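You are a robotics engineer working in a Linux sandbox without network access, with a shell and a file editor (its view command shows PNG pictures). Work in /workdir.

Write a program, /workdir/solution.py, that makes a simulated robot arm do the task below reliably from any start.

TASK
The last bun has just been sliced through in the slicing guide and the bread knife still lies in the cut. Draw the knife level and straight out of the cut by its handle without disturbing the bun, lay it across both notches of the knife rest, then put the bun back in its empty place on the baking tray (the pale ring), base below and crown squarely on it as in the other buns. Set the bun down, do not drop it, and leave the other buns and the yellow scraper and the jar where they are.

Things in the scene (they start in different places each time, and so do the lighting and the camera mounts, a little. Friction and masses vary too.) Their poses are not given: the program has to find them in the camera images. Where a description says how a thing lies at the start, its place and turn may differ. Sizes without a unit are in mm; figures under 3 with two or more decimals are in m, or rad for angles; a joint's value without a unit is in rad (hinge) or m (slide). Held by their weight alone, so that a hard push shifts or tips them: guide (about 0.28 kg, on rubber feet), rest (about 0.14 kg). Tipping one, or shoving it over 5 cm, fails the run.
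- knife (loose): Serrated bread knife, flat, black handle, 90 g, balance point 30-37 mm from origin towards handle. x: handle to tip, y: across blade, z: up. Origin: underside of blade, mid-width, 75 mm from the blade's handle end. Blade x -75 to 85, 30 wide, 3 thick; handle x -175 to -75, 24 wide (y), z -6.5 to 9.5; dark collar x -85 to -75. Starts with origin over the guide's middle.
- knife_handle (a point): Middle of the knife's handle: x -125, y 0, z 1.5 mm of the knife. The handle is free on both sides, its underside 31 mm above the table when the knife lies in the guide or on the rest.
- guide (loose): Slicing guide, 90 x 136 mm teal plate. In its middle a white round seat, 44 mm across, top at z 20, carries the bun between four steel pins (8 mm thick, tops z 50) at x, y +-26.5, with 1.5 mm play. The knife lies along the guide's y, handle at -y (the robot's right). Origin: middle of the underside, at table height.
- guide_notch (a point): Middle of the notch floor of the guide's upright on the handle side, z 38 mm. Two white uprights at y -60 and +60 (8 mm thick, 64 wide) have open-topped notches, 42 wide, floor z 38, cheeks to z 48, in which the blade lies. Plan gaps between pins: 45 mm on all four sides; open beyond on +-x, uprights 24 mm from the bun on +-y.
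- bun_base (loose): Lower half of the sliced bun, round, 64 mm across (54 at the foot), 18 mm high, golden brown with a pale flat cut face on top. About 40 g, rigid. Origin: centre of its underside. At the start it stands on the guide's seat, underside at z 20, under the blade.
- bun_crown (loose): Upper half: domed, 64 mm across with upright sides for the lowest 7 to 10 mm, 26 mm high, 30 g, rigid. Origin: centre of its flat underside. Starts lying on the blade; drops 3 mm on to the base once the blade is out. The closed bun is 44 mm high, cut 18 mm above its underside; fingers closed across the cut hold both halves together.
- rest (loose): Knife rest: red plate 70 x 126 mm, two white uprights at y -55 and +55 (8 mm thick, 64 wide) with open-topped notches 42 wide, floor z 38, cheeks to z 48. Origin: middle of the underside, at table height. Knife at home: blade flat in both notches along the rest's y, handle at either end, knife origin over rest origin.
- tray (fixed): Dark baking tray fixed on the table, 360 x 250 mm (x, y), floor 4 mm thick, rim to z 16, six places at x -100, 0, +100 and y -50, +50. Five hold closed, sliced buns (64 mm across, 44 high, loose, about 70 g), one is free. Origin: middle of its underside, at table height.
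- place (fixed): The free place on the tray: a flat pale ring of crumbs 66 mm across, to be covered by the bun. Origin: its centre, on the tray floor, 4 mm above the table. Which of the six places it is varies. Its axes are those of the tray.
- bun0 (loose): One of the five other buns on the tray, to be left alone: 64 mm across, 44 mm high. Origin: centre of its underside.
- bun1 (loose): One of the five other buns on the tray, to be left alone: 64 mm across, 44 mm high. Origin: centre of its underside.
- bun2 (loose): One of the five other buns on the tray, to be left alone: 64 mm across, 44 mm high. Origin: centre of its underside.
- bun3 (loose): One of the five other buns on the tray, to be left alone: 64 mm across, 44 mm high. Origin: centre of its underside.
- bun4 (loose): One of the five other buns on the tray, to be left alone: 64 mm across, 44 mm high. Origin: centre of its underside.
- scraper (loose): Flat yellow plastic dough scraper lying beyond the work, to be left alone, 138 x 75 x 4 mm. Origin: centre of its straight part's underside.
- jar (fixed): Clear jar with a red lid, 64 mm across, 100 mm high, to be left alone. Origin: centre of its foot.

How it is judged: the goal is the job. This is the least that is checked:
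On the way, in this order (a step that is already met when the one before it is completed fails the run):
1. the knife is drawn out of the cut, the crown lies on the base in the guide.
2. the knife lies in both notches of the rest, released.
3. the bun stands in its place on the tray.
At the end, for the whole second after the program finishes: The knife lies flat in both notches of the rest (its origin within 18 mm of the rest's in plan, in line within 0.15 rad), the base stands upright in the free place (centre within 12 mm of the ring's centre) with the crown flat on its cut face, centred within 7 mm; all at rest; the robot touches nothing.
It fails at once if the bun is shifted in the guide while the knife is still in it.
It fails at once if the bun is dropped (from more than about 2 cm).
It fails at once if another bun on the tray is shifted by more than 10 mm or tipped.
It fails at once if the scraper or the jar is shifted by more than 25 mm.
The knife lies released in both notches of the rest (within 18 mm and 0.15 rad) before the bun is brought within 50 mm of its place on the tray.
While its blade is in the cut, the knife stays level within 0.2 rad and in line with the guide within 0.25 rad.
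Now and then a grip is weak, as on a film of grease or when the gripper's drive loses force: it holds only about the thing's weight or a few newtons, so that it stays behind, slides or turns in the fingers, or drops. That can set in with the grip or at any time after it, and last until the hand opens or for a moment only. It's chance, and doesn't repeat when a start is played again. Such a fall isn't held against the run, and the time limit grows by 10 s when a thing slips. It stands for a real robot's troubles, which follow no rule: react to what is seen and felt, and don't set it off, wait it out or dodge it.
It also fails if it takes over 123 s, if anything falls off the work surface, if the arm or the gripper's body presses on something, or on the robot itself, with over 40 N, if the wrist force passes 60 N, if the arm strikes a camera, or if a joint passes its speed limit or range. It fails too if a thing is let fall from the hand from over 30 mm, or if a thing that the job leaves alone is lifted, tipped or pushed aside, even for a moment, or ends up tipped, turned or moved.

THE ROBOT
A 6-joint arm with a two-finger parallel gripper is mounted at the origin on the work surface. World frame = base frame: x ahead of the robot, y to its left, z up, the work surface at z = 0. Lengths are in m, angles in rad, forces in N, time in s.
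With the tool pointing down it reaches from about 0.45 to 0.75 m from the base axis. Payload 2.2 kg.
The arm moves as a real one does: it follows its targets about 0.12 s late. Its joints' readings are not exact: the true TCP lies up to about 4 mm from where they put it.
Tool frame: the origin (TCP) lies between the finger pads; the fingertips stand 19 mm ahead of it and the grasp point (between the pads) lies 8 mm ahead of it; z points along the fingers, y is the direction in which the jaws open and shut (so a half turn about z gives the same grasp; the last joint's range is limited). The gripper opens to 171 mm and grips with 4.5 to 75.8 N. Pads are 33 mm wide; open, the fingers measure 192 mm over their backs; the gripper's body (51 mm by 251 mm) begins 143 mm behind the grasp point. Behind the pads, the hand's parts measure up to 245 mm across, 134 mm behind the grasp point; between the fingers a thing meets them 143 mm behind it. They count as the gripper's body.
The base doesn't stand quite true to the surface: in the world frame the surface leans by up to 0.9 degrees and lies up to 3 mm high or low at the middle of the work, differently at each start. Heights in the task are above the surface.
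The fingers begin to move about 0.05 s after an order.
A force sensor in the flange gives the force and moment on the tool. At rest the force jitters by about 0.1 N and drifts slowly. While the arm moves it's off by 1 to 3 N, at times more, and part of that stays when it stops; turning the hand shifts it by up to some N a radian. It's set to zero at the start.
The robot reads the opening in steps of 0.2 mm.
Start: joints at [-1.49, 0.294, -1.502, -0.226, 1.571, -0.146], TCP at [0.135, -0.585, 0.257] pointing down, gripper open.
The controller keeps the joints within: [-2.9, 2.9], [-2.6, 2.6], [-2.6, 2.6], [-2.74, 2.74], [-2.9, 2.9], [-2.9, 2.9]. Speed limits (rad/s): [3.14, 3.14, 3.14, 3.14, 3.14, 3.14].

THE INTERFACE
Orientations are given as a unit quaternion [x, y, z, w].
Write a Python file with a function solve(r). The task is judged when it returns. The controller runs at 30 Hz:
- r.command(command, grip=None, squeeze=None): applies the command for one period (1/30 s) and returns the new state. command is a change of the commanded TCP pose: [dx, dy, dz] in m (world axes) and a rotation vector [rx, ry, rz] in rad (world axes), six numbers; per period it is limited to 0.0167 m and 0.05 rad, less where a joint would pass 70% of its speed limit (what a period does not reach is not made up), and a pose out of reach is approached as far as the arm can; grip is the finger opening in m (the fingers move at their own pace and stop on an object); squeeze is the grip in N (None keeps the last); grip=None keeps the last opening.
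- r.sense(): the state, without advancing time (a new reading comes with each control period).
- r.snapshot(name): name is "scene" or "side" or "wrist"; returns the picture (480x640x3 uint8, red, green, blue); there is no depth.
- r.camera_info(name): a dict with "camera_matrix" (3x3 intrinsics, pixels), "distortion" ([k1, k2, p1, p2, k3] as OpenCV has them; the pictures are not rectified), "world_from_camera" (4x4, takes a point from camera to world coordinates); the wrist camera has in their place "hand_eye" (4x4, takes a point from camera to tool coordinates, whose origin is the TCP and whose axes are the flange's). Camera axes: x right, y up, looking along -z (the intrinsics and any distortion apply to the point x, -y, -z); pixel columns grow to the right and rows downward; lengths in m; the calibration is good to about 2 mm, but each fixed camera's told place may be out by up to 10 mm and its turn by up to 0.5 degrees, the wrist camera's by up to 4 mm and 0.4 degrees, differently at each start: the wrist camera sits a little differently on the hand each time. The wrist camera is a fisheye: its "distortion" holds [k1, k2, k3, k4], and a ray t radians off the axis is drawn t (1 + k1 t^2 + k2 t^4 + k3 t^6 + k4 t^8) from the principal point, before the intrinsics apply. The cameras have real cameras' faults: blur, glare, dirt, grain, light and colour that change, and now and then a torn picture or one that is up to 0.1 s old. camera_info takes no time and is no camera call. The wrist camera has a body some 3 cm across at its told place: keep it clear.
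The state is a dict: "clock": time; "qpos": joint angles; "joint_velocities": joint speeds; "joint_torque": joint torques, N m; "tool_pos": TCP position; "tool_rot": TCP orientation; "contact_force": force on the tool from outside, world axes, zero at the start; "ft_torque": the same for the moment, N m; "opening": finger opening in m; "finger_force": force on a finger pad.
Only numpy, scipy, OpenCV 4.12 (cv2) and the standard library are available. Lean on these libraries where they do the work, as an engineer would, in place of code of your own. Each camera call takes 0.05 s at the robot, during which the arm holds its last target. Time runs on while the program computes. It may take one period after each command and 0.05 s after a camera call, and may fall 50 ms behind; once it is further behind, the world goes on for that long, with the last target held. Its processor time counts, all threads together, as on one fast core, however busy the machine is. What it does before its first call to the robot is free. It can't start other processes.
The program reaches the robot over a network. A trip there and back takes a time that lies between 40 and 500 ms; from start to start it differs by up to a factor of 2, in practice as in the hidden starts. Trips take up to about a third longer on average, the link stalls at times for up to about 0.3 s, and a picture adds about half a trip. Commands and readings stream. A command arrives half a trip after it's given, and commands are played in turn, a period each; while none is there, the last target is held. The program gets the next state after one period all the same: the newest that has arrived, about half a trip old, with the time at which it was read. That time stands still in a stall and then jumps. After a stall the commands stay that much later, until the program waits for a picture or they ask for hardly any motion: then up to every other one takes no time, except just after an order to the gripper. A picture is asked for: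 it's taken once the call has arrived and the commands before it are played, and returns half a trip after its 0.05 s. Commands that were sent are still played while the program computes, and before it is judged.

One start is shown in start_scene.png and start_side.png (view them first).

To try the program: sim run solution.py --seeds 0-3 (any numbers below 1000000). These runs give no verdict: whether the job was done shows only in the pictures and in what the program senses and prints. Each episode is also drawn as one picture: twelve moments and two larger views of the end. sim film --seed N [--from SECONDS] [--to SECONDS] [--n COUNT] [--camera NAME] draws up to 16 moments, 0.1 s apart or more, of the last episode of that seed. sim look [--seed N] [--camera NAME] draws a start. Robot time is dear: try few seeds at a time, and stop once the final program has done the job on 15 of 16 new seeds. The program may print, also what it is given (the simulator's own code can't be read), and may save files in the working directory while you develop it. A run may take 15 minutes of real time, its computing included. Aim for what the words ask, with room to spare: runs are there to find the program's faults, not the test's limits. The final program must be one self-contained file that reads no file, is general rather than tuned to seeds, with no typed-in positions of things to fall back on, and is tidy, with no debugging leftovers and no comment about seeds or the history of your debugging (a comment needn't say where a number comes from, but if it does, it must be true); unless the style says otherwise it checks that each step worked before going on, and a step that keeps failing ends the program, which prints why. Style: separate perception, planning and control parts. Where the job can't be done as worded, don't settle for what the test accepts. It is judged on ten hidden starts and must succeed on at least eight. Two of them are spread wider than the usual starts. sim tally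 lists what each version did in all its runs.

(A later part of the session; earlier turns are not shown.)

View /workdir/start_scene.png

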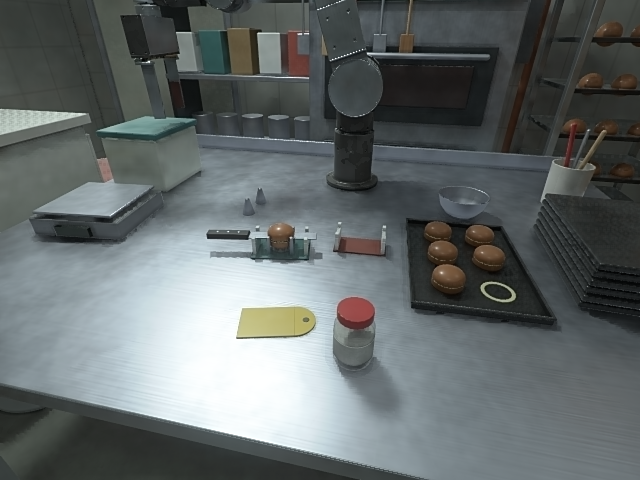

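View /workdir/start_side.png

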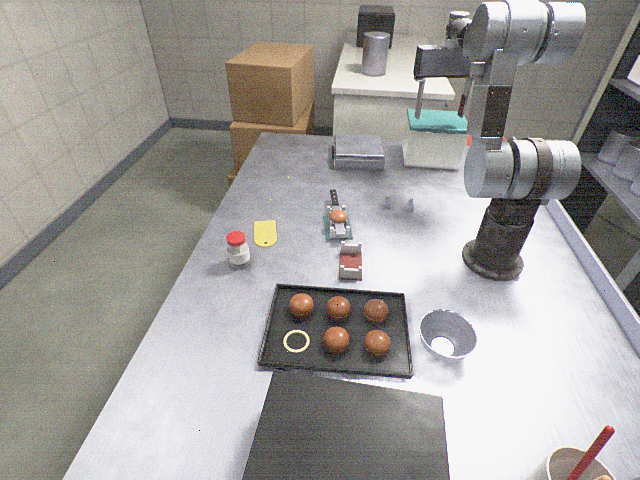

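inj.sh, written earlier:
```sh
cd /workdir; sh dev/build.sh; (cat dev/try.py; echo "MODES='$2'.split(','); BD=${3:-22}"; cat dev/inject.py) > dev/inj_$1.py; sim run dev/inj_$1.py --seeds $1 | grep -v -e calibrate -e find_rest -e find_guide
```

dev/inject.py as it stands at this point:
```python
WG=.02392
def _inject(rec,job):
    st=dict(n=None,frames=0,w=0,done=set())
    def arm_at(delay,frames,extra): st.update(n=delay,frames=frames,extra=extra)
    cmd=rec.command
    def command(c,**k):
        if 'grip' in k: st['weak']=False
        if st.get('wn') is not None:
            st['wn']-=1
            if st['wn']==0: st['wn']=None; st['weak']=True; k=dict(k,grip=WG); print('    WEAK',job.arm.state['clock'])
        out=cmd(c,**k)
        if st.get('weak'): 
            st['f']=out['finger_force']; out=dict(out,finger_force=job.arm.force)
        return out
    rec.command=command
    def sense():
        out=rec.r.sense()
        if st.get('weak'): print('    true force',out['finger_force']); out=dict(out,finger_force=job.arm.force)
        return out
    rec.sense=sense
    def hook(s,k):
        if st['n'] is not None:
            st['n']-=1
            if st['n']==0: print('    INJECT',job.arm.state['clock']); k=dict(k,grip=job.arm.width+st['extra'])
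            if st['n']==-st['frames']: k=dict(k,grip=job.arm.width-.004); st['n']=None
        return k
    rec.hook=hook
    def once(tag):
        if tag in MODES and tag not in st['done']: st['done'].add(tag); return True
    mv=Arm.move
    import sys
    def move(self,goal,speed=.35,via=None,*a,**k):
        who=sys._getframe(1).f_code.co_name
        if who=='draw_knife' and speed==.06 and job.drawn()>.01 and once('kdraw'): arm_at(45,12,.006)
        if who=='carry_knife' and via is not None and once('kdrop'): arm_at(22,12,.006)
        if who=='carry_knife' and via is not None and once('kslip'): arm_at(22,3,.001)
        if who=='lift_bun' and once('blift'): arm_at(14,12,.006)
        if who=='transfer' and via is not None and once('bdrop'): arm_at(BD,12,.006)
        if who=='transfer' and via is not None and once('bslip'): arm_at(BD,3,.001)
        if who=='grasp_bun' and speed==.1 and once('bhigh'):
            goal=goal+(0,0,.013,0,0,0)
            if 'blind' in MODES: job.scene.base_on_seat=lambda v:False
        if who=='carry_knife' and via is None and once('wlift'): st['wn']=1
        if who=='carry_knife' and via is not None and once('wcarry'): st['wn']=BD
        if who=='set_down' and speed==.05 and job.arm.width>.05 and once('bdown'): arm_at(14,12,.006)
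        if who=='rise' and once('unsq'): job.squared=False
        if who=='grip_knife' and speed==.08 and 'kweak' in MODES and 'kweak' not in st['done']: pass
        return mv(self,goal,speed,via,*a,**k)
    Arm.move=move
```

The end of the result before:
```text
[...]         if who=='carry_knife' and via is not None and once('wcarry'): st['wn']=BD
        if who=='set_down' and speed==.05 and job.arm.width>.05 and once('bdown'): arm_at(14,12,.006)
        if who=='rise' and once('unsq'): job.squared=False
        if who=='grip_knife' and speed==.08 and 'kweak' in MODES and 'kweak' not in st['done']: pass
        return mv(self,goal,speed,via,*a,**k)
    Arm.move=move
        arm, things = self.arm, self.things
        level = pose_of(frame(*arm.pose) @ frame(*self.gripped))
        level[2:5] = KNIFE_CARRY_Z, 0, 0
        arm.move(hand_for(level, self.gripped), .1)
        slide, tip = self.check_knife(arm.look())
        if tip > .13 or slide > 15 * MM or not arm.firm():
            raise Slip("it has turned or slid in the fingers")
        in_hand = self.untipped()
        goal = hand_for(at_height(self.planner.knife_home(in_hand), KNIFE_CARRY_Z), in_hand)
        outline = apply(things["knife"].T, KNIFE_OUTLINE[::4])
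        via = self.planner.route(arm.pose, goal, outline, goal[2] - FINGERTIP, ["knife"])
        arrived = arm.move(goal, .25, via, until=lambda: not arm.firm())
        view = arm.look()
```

```bash
cd /workdir && sed -i "s/if who=='rise' and once('unsq')/if who=='rise' and 'base' not in job.things and once('unsq')/" dev/inject.py && sh dev/inj.sh 7 unsq
```

```bash
cd /workdir && sim run solution.py --seeds 200-203
```

```text
seed 7: ran (70.14 s, 1.56 s of it while the program computed)
  peaks (forces smoothed over 0.04 s; joint_speed as a share of its limit): {'wrist_N': 10.07, 'joint_speed': 0.4}
  printed:
          ring [0.534 0.328 0.   ] 0.92 rest [ 0.693 -0.008 -0.104] 0.61 knife [ 0.489 -0.155  1.302] 0.75 guide [ 0.489 -0.154 -0.265] 0.70
     12.8 s  found the guide, the knife, the rest and the free place
        17.7 close 0.0238 45.0
        19.8 knife_in_hand [-0.4882  0.02   -0.0522  0.      0.1465  1.2044] 0.65
        23.5 knife_in_hand [-0.0456  0.0745  0.1299  0.     -0.4801  0.6765] 0.66
     23.5 s  the knife is out of the cut
        25.5 knife_in_hand [-0.0674  0.0274  0.0928  0.     -0.3317  0.6445] 0.50
        30.0 knife_in_hand [-0.5705 -0.2602 -0.0403  0.      0.1296 -1.0023] 0.69
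        36.5 set_down False dz -7.0
        39.1 knife_is_home True [0.0001 0.0017 0.0375 0.     0.     1.5717] 0.81 0.68
        39.1 knife_is_home True [0.0001 0.0017 0.0375 0.     0.     1.5717] 0.81 0.68
     39.1 s  the knife lies on the rest, 1.7 mm off centre
        41.5 dome_at True 1.00
        41.5 look_at_guide [-0.2441 -1.7212 37.9002] 0.74 0.73
        45.0 close 0.0638 14.0
        47.5 half_in_hand [ 0.4823 -0.4912] 0.49
        47.5 base_on_seat False 
        54.8 set_down True dz 1.2
        59.1 measure_half crown [0.5365 0.3272 0.0221] ring [ 2.3347 -1.0528 18.0155] 0.67
        59.1 dome_at True 1.00
        64.2 close 0.0638 14.0
        68.6 measure_half crown [0.5357 0.3299 0.0222] ring [ 1.5263  1.6604 18.0595] 0.72
        68.6 dome_at True 0.98
     68.6 s  the bun stands in its place, 2.3 mm off centre
    record 231452
seed 7 drawn, picture: /workdir/pics/film_26_7.png
1 run
```

```text
seed 200: ran (56.88 s, 2.3 s of it while the program computed)
  peaks (forces smoothed over 0.04 s; joint_speed as a share of its limit): {'wrist_N': 11.24, 'joint_speed': 0.35}
  printed:
     12.5 s  found the guide, the knife, the rest and the free place
     22.8 s  the knife is out of the cut
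     35.7 s  the knife lies on the rest, 1.5 mm off centre
     55.3 s  the bun stands in its place, 1.3 mm off centre
seed 201: ran (62.71 s, 1.64 s of it while the program computed)
  peaks (forces smoothed over 0.04 s; joint_speed as a share of its limit): {'wrist_N': 18.31, 'joint_speed': 0.29}
  printed:
     14.1 s  found the guide, the knife, the rest and the free place
    the grip feels weak; opening and gripping again
    the grip feels weak; opening and gripping again
     28.1 s  the knife is out of the cut
     40.3 s  the knife lies on the rest, 1.4 mm off centre
     61.2 s  the bun stands in its place, 2.1 mm off centre
seed 202: ran (55.33 s, 1.82 s of it while the program computed)
  peaks (forces smoothed over 0.04 s; joint_speed as a share of its limit): {'wrist_N': 11.25, 'joint_speed': 0.43}
  printed:
     12.3 s  found the guide, the knife, the rest and the free place
     22.1 s  the knife is out of the cut
     35.0 s  the knife lies on the rest, 0.5 mm off centre
     53.8 s  the bun stands in its place, 2.0 mm off centre
seed 203: ran (58.75 s, 1.76 s of it while the program computed)
  peaks (forces smoothed over 0.04 s; joint_speed as a share of its limit): {'wrist_N': 11.38, 'joint_speed': 0.39}
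  printed:
     13.0 s  found the guide, the knife, the rest and the free place
     24.0 s  the knife is out of the cut
     37.9 s  the knife lies on the rest, 2.1 mm off centre
     57.2 s  the bun stands in its place, 1.1 mm off centre
seed 200 drawn, picture: /workdir/pics/film_30_200.png
seed 201 drawn, picture: /workdir/pics/film_30_201.png
seed 202 drawn, picture: /workdir/pics/film_30_202.png
seed 203 drawn, picture: /workdir/pics/film_30_203.png
4 run
```

```bash
cd /workdir && cat > dev/ends.py <<'E'
import sys,glob,cv2,numpy as np
ims=[]
for s in sys.argv[1:]:
    f=sorted(glob.glob(f'pics/film_*_{s}.png'),key=lambda p:int(p.split('_')[1]))[-1]
    im=cv2.imread(f)[675:]; cv2.putText(im,s,(10,60),0,1,(0,0,255),2); ims.append(im)
cv2.imwrite('m.png',np.vstack(ims)); print(ims[0].shape)
E
python3 dev/ends.py 200 201 202 203
```

View /workdir/m.png

```text
(450, 1200, 3)
```

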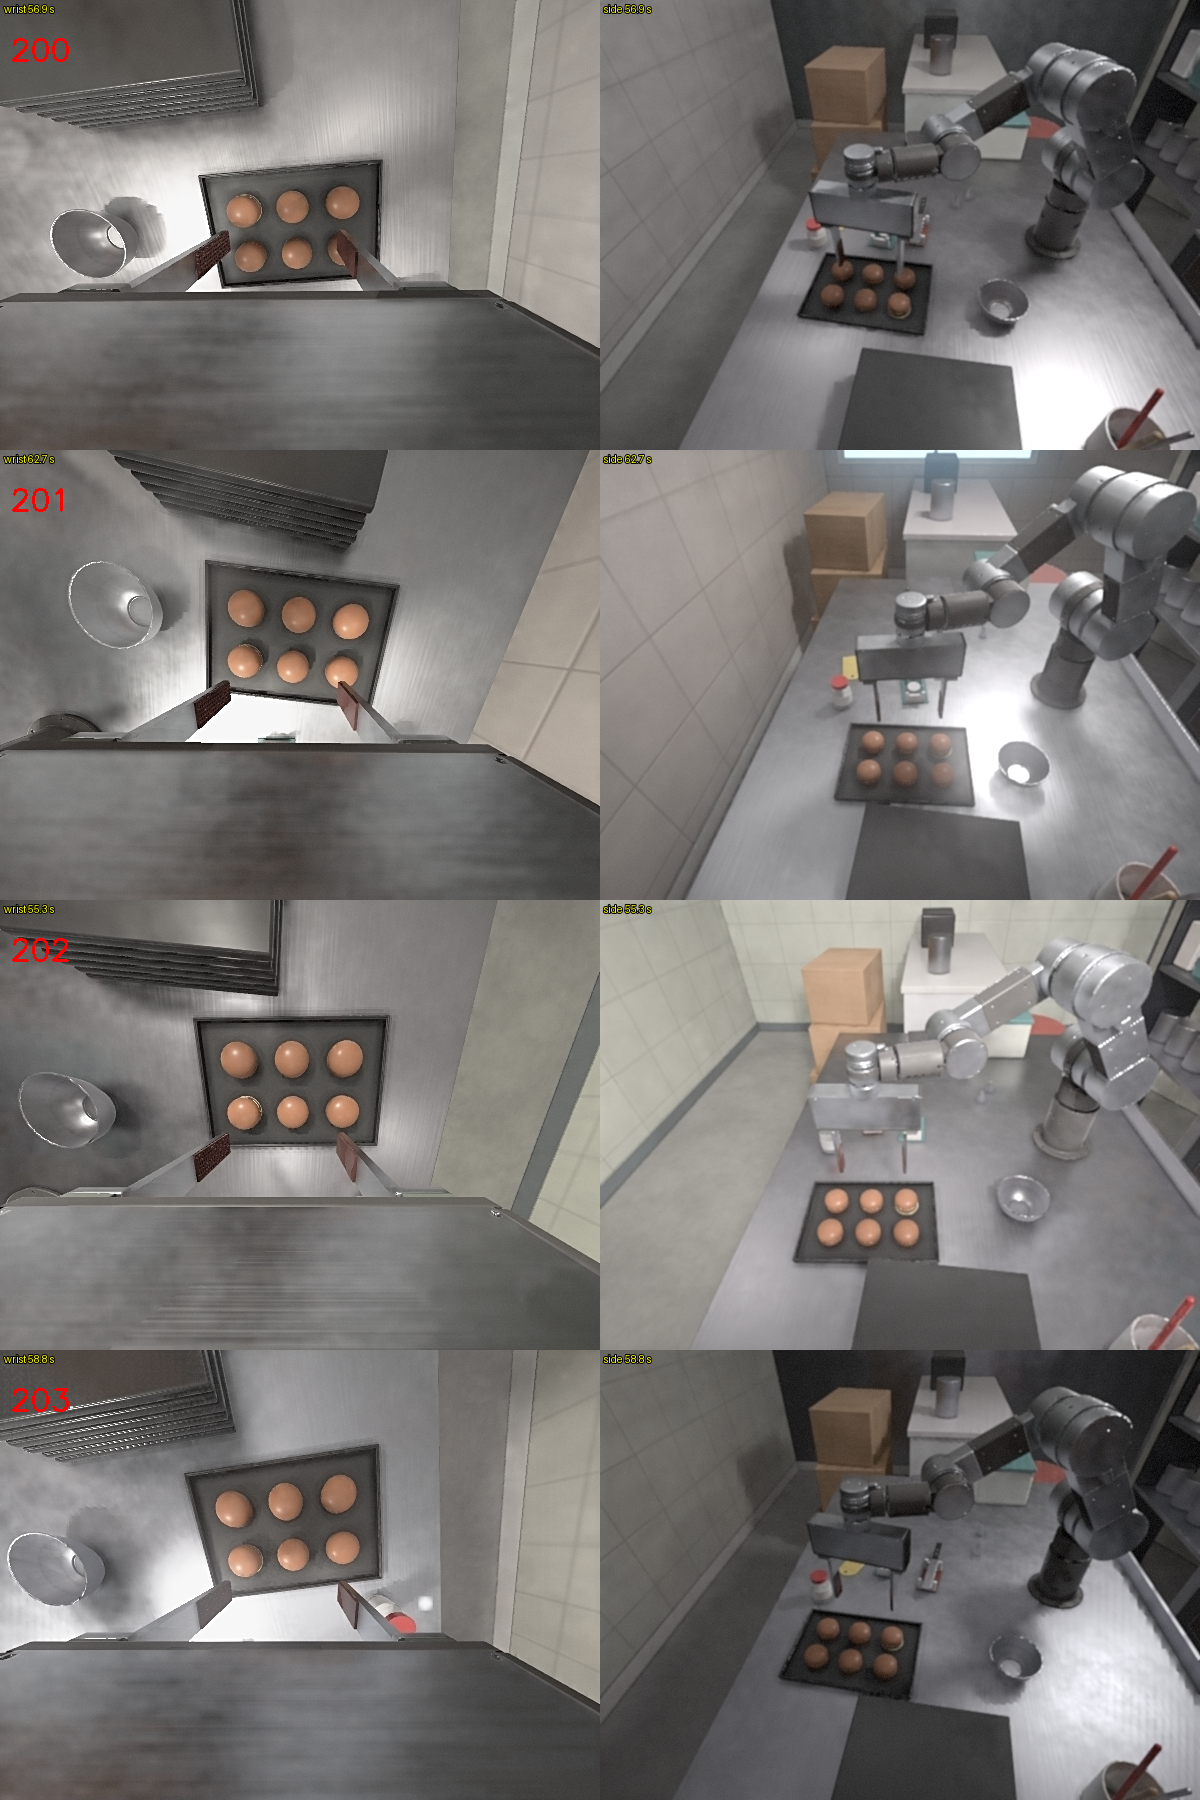

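View /workdir/pics/film_30_201.png

```bash
cd /workdir && sim run solution.py --seeds 204-207; sim tally | tail -3
```

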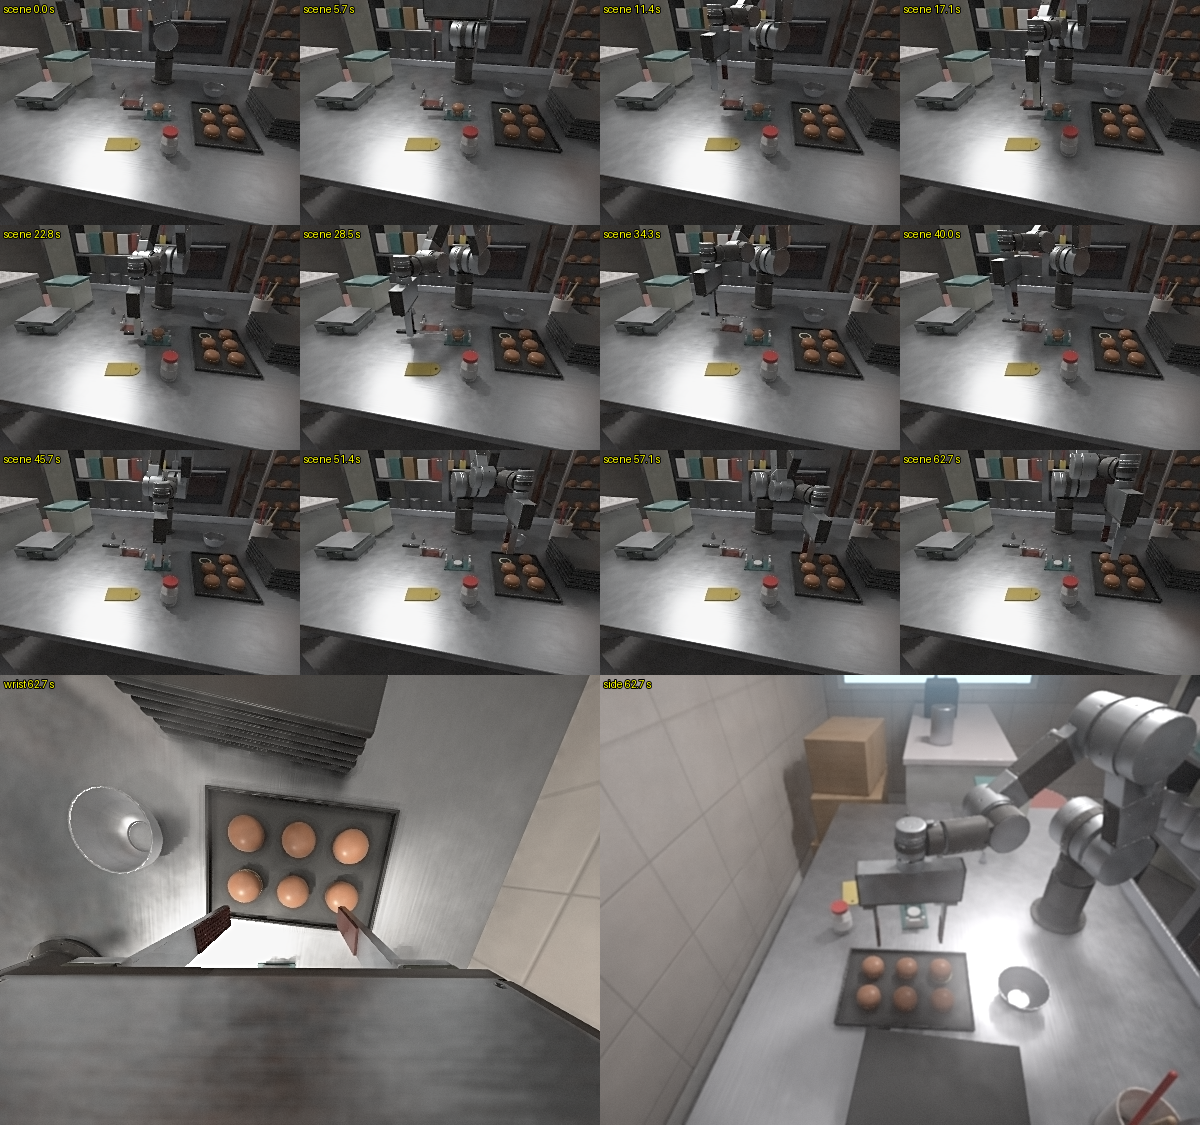

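```text
seed 204: ran (56.63 s, 2.13 s of it while the program computed)
  peaks (forces smoothed over 0.04 s; joint_speed as a share of its limit): {'wrist_N': 10.33, 'joint_speed': 0.4}
  printed:
     12.4 s  found the guide, the knife, the rest and the free place
     22.8 s  the knife is out of the cut
     35.9 s  the knife lies on the rest, 1.3 mm off centre
     55.0 s  the bun stands in its place, 1.3 mm off centre
seed 205: ran (58.53 s, 1.94 s of it while the program computed)
  peaks (forces smoothed over 0.04 s; joint_speed as a share of its limit): {'wrist_N': 5.9, 'joint_speed': 0.49}
  printed:
     12.9 s  found the guide, the knife, the rest and the free place
     23.5 s  the knife is out of the cut
     36.7 s  the knife lies on the rest, 1.4 mm off centre
     57.0 s  the bun stands in its place, 1.0 mm off centre
seed 206: ran (58.56 s, 1.93 s of it while the program computed)
  peaks (forces smoothed over 0.04 s; joint_speed as a share of its limit): {'wrist_N': 11.7, 'joint_speed': 0.41}
  printed:
     12.9 s  found the guide, the knife, the rest and the free place
     23.4 s  the knife is out of the cut
     37.3 s  the knife lies on the rest, 1.3 mm off centre
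     57.0 s  the bun stands in its place, 2.2 mm off centre
seed 207: ran (54.58 s, 2.58 s of it while the program computed)
  peaks (forces smoothed over 0.04 s; joint_speed as a share of its limit): {'wrist_N': 10.17, 'joint_speed': 0.32}
  printed:
     11.6 s  found the guide, the knife, the rest and the free place
     21.8 s  the knife is out of the cut
     34.5 s  the knife lies on the rest, 0.6 mm off centre
     53.1 s  the bun stands in its place, 1.9 mm off centre
seed 204 drawn, picture: /workdir/pics/film_34_204.png
seed 205 drawn, picture: /workdir/pics/film_34_205.png
seed 206 drawn, picture: /workdir/pics/film_34_206.png
seed 207 drawn, picture: /workdir/pics/film_34_207.png
4 run
version 14, dev/inj_102.py: 1 runs, on seeds 102; peak wrist force 8 N, highest fall 0 mm, largest shift of a thing to be left alone 0 mm
version 15, dev/inj_7.py: 1 runs, on seeds 7; peak wrist force 10 N, highest fall 2 mm, largest shift of a thing to be left alone 0 mm
version 16, solution.py as it stands: 8 runs, on seeds 200-207; peak wrist force 18 N, highest fall 1 mm, largest shift of a thing to be left alone 0 mm
```

```bash
cd /workdir && sim run solution.py --seeds 208-211; cat > dev/ends.py <<'E'
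import sys,glob,cv2,numpy as np
ims=[]
for s in sys.argv[1:]:
    f=sorted(glob.glob(f'pics/film_*_{s}.png'),key=lambda p:int(p.split('_')[1]))[-1]
    a=cv2.imread(f)
    sc=cv2.resize(a[490:640,950:1200],(500,300),interpolation=cv2.INTER_CUBIC)
    im=np.hstack([sc,a[700:1000,100:500]]); cv2.putText(im,s,(10,30),0,1,(0,0,255),2); ims.append(im)
cv2.imwrite('m.png',np.vstack([np.hstack(ims[i:i+2]) for i in range(0,len(ims),2)]))
E
python3 dev/ends.py 204 205 206 207 208 209 210 211
```

View /workdir/m.png

```text
seed 208: ran (62.42 s, 2.14 s of it while the program computed)
  peaks (forces smoothed over 0.04 s; joint_speed as a share of its limit): {'wrist_N': 10.18, 'joint_speed': 0.37}
  printed:
     13.1 s  found the guide, the knife, the rest and the free place
    the grip feels weak; opening and gripping again
     25.8 s  the knife is out of the cut
     40.5 s  the knife lies on the rest, 0.9 mm off centre
     60.8 s  the bun stands in its place, 2.1 mm off centre
seed 209: ran (57.06 s, 2.46 s of it while the program computed)
  peaks (forces smoothed over 0.04 s; joint_speed as a share of its limit): {'wrist_N': 10.79, 'joint_speed': 0.38}
  printed:
     12.2 s  found the guide, the knife, the rest and the free place
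     22.9 s  the knife is out of the cut
     36.4 s  the knife lies on the rest, 0.8 mm off centre
     55.5 s  the bun stands in its place, 2.7 mm off centre
seed 210: ran (58.76 s, 2.35 s of it while the program computed)
  peaks (forces smoothed over 0.04 s; joint_speed as a share of its limit): {'wrist_N': 11.18, 'joint_speed': 0.51}
  printed:
     13.0 s  found the guide, the knife, the rest and the free place
     24.1 s  the knife is out of the cut
     38.5 s  the knife lies on the rest, 0.6 mm off centre
     57.2 s  the bun stands in its place, 1.9 mm off centre
seed 211: ran (56.34 s, 1.92 s of it while the program computed)
  peaks (forces smoothed over 0.04 s; joint_speed as a share of its limit): {'wrist_N': 10.98, 'joint_speed': 0.31}
  printed:
     13.4 s  found the guide, the knife, the rest and the free place
     23.9 s  the knife is out of the cut
     36.3 s  the knife lies on the rest, 0.8 mm off centre
     54.8 s  the bun stands in its place, 2.1 mm off centre
seed 208 drawn, picture: /workdir/pics/film_38_208.png
seed 209 drawn, picture: /workdir/pics/film_38_209.png
seed 210 drawn, picture: /workdir/pics/film_38_210.png
seed 211 drawn, picture: /workdir/pics/film_38_211.png
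4 run
```

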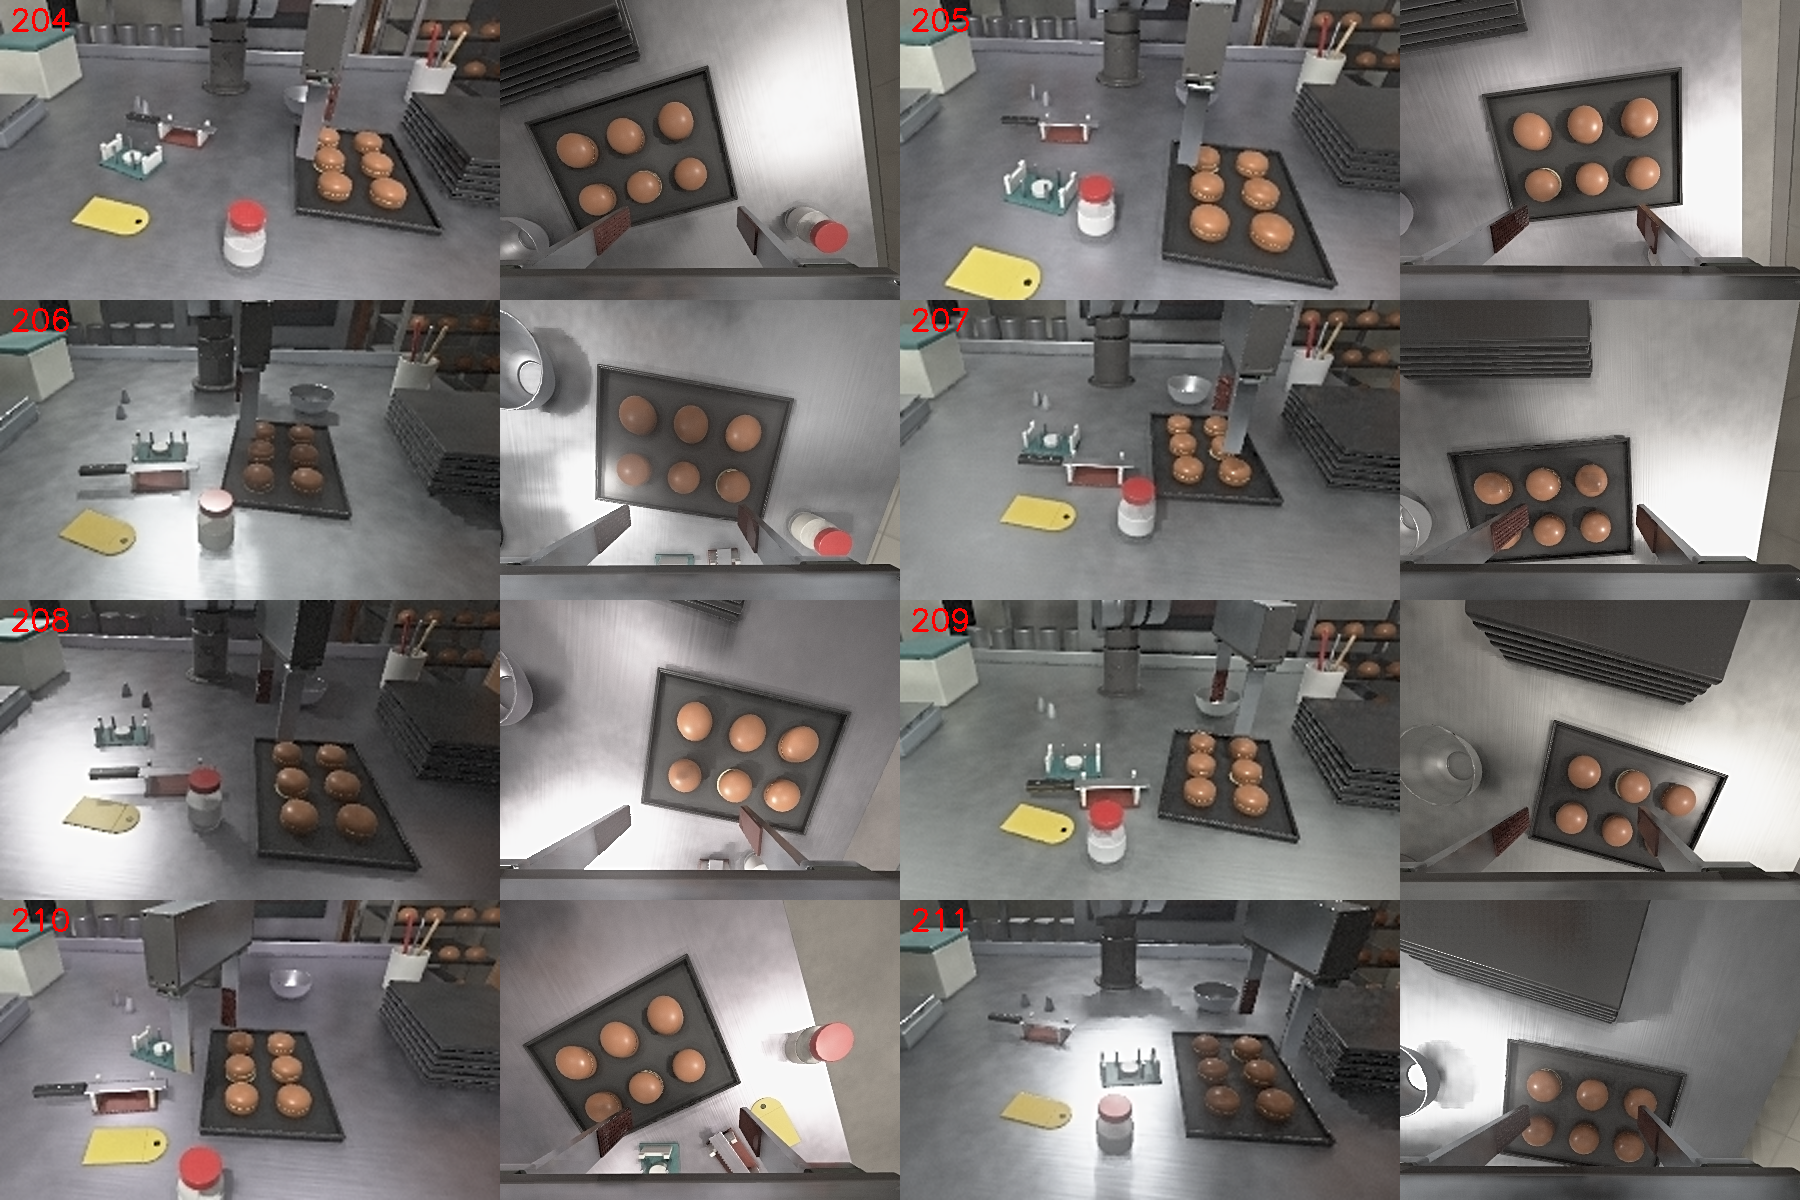

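```bash
cd /workdir && sim run solution.py --seeds 212-215; python3 dev/ends.py 200 202 203 201 212 213 214 215; sim tally | tail -2
```

View /workdir/m.png

```text
seed 212: ran (57.15 s, 2.36 s of it while the program computed)
  peaks (forces smoothed over 0.04 s; joint_speed as a share of its limit): {'wrist_N': 10.39, 'joint_speed': 0.38}
  printed:
     13.4 s  found the guide, the knife, the rest and the free place
     23.4 s  the knife is out of the cut
     35.6 s  the knife lies on the rest, 0.5 mm off centre
     55.5 s  the bun stands in its place, 2.5 mm off centre
seed 213: ran (55.09 s, 2.33 s of it while the program computed)
  peaks (forces smoothed over 0.04 s; joint_speed as a share of its limit): {'wrist_N': 9.94, 'joint_speed': 0.45}
  printed:
     12.2 s  found the guide, the knife, the rest and the free place
     22.8 s  the knife is out of the cut
     35.1 s  the knife lies on the rest, 0.6 mm off centre
     53.6 s  the bun stands in its place, 1.2 mm off centre
seed 214: ran (54.8 s, 2.67 s of it while the program computed)
  peaks (forces smoothed over 0.04 s; joint_speed as a share of its limit): {'wrist_N': 8.56, 'joint_speed': 0.44}
  printed:
     12.1 s  found the guide, the knife, the rest and the free place
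     22.6 s  the knife is out of the cut
     35.3 s  the knife lies on the rest, 0.9 mm off centre
     53.3 s  the bun stands in its place, 2.9 mm off centre
seed 215: ran (58.09 s, 2.13 s of it while the program computed)
  peaks (forces smoothed over 0.04 s; joint_speed as a share of its limit): {'wrist_N': 8.75, 'joint_speed': 0.41}
  printed:
     12.3 s  found the guide, the knife, the rest and the free place
     22.8 s  the knife is out of the cut
     37.3 s  the knife lies on the rest, 1.5 mm off centre
     56.5 s  the bun stands in its place, 2.4 mm off centre
seed 212 drawn, picture: /workdir/pics/film_42_212.png
seed 213 drawn, picture: /workdir/pics/film_42_213.png
seed 214 drawn, picture: /workdir/pics/film_42_214.png
seed 215 drawn, picture: /workdir/pics/film_42_215.png
4 run
version 15, dev/inj_7.py: 1 runs, on seeds 7; peak wrist force 10 N, highest fall 2 mm, largest shift of a thing to be left alone 0 mm
version 16, solution.py as it stands: 16 runs, on seeds 200-215; peak wrist force 18 N, highest fall 2 mm, largest shift of a thing to be left alone 0 mm
```

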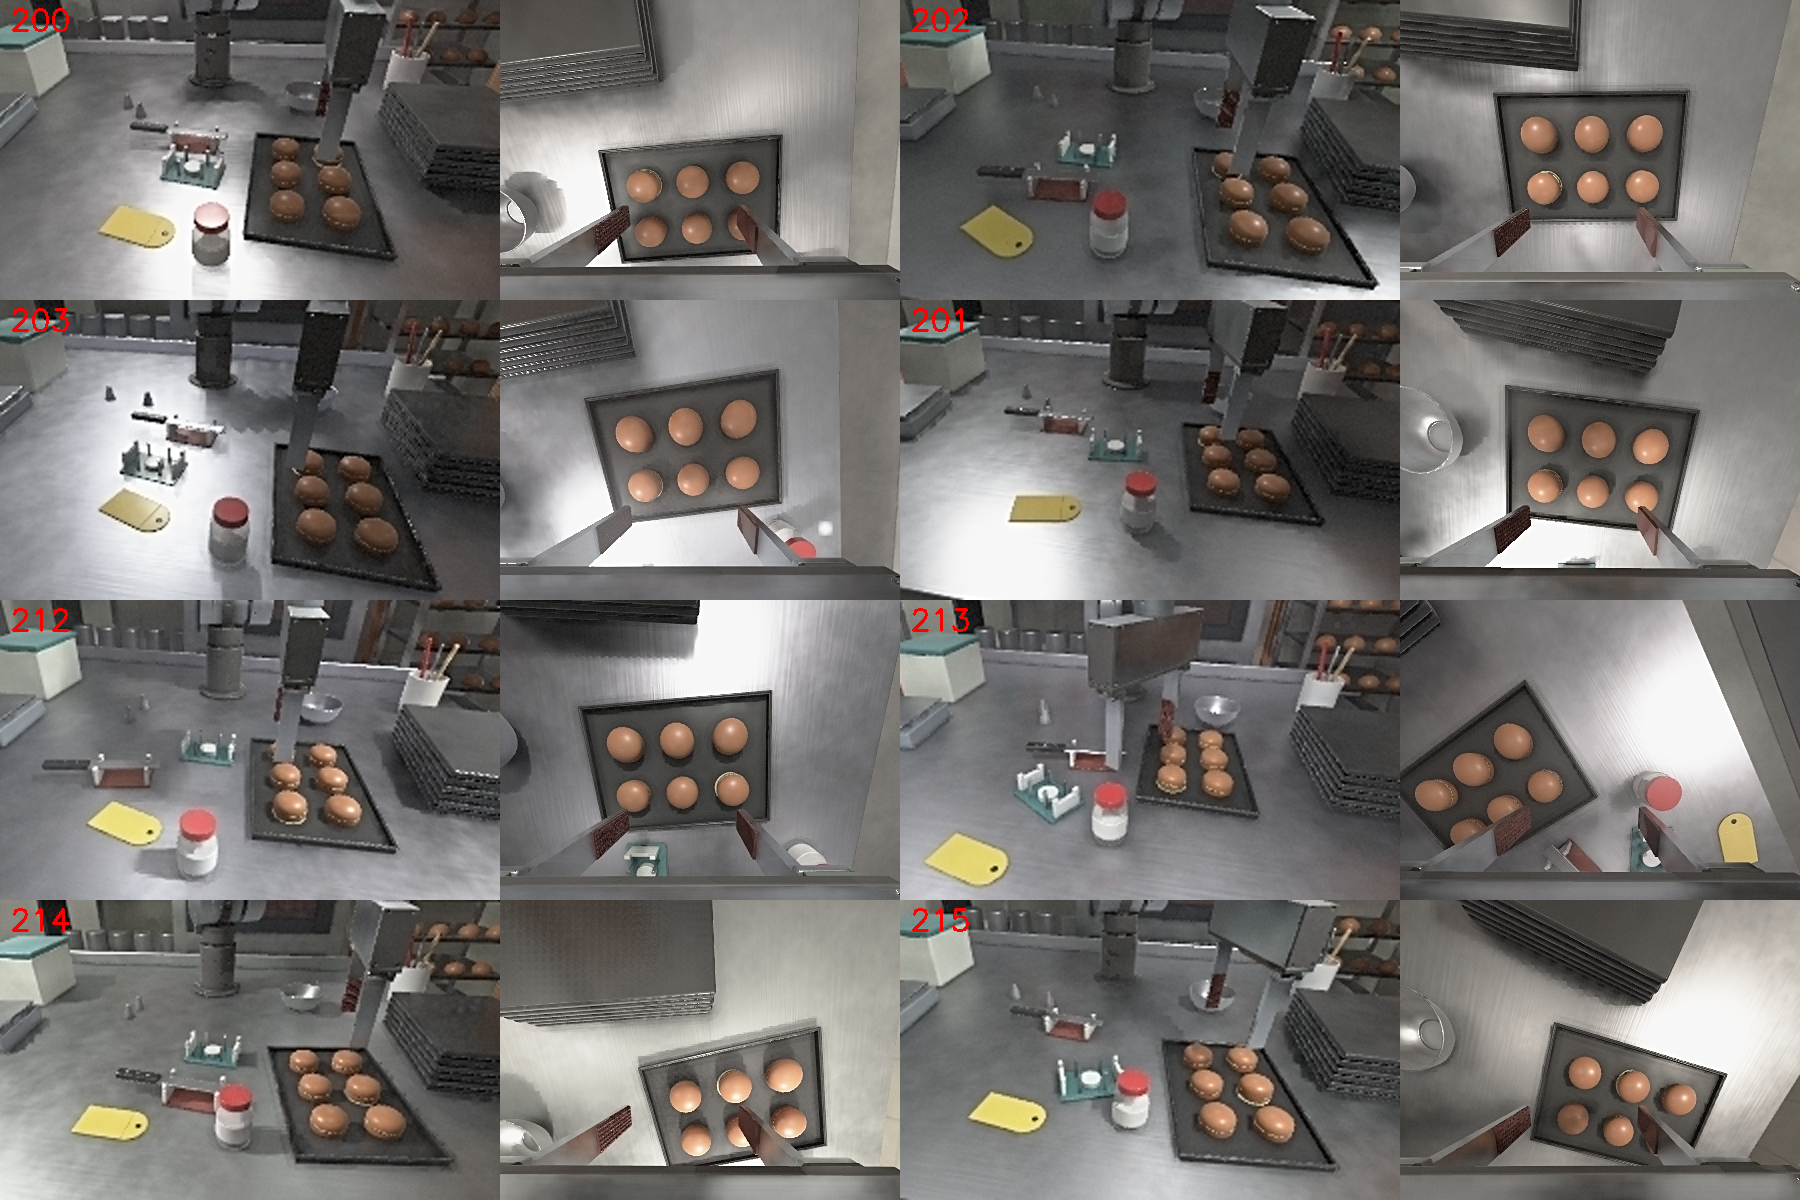

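```bash
cd /workdir && grep -n -i -E "seed|debug|todo|open\(['\"f]|pickle|import " solution.py; python3 -m py_compile solution.py && echo ok; sim tally | tail -1
```

```text
10:import itertools
12:import cv2
13:import numpy as np
14:from numpy.lib.stride_tricks import sliding_window_view
15:from numpy.linalg import inv, norm
16:from scipy.ndimage import map_coordinates
17:from scipy.spatial import ConvexHull
18:from scipy.spatial.transform import Rotation
ok
version 16, solution.py as it stands: 16 runs, on seeds 200-215; peak wrist force 18 N, highest fall 2 mm, largest shift of a thing to be left alone 0 mm
```

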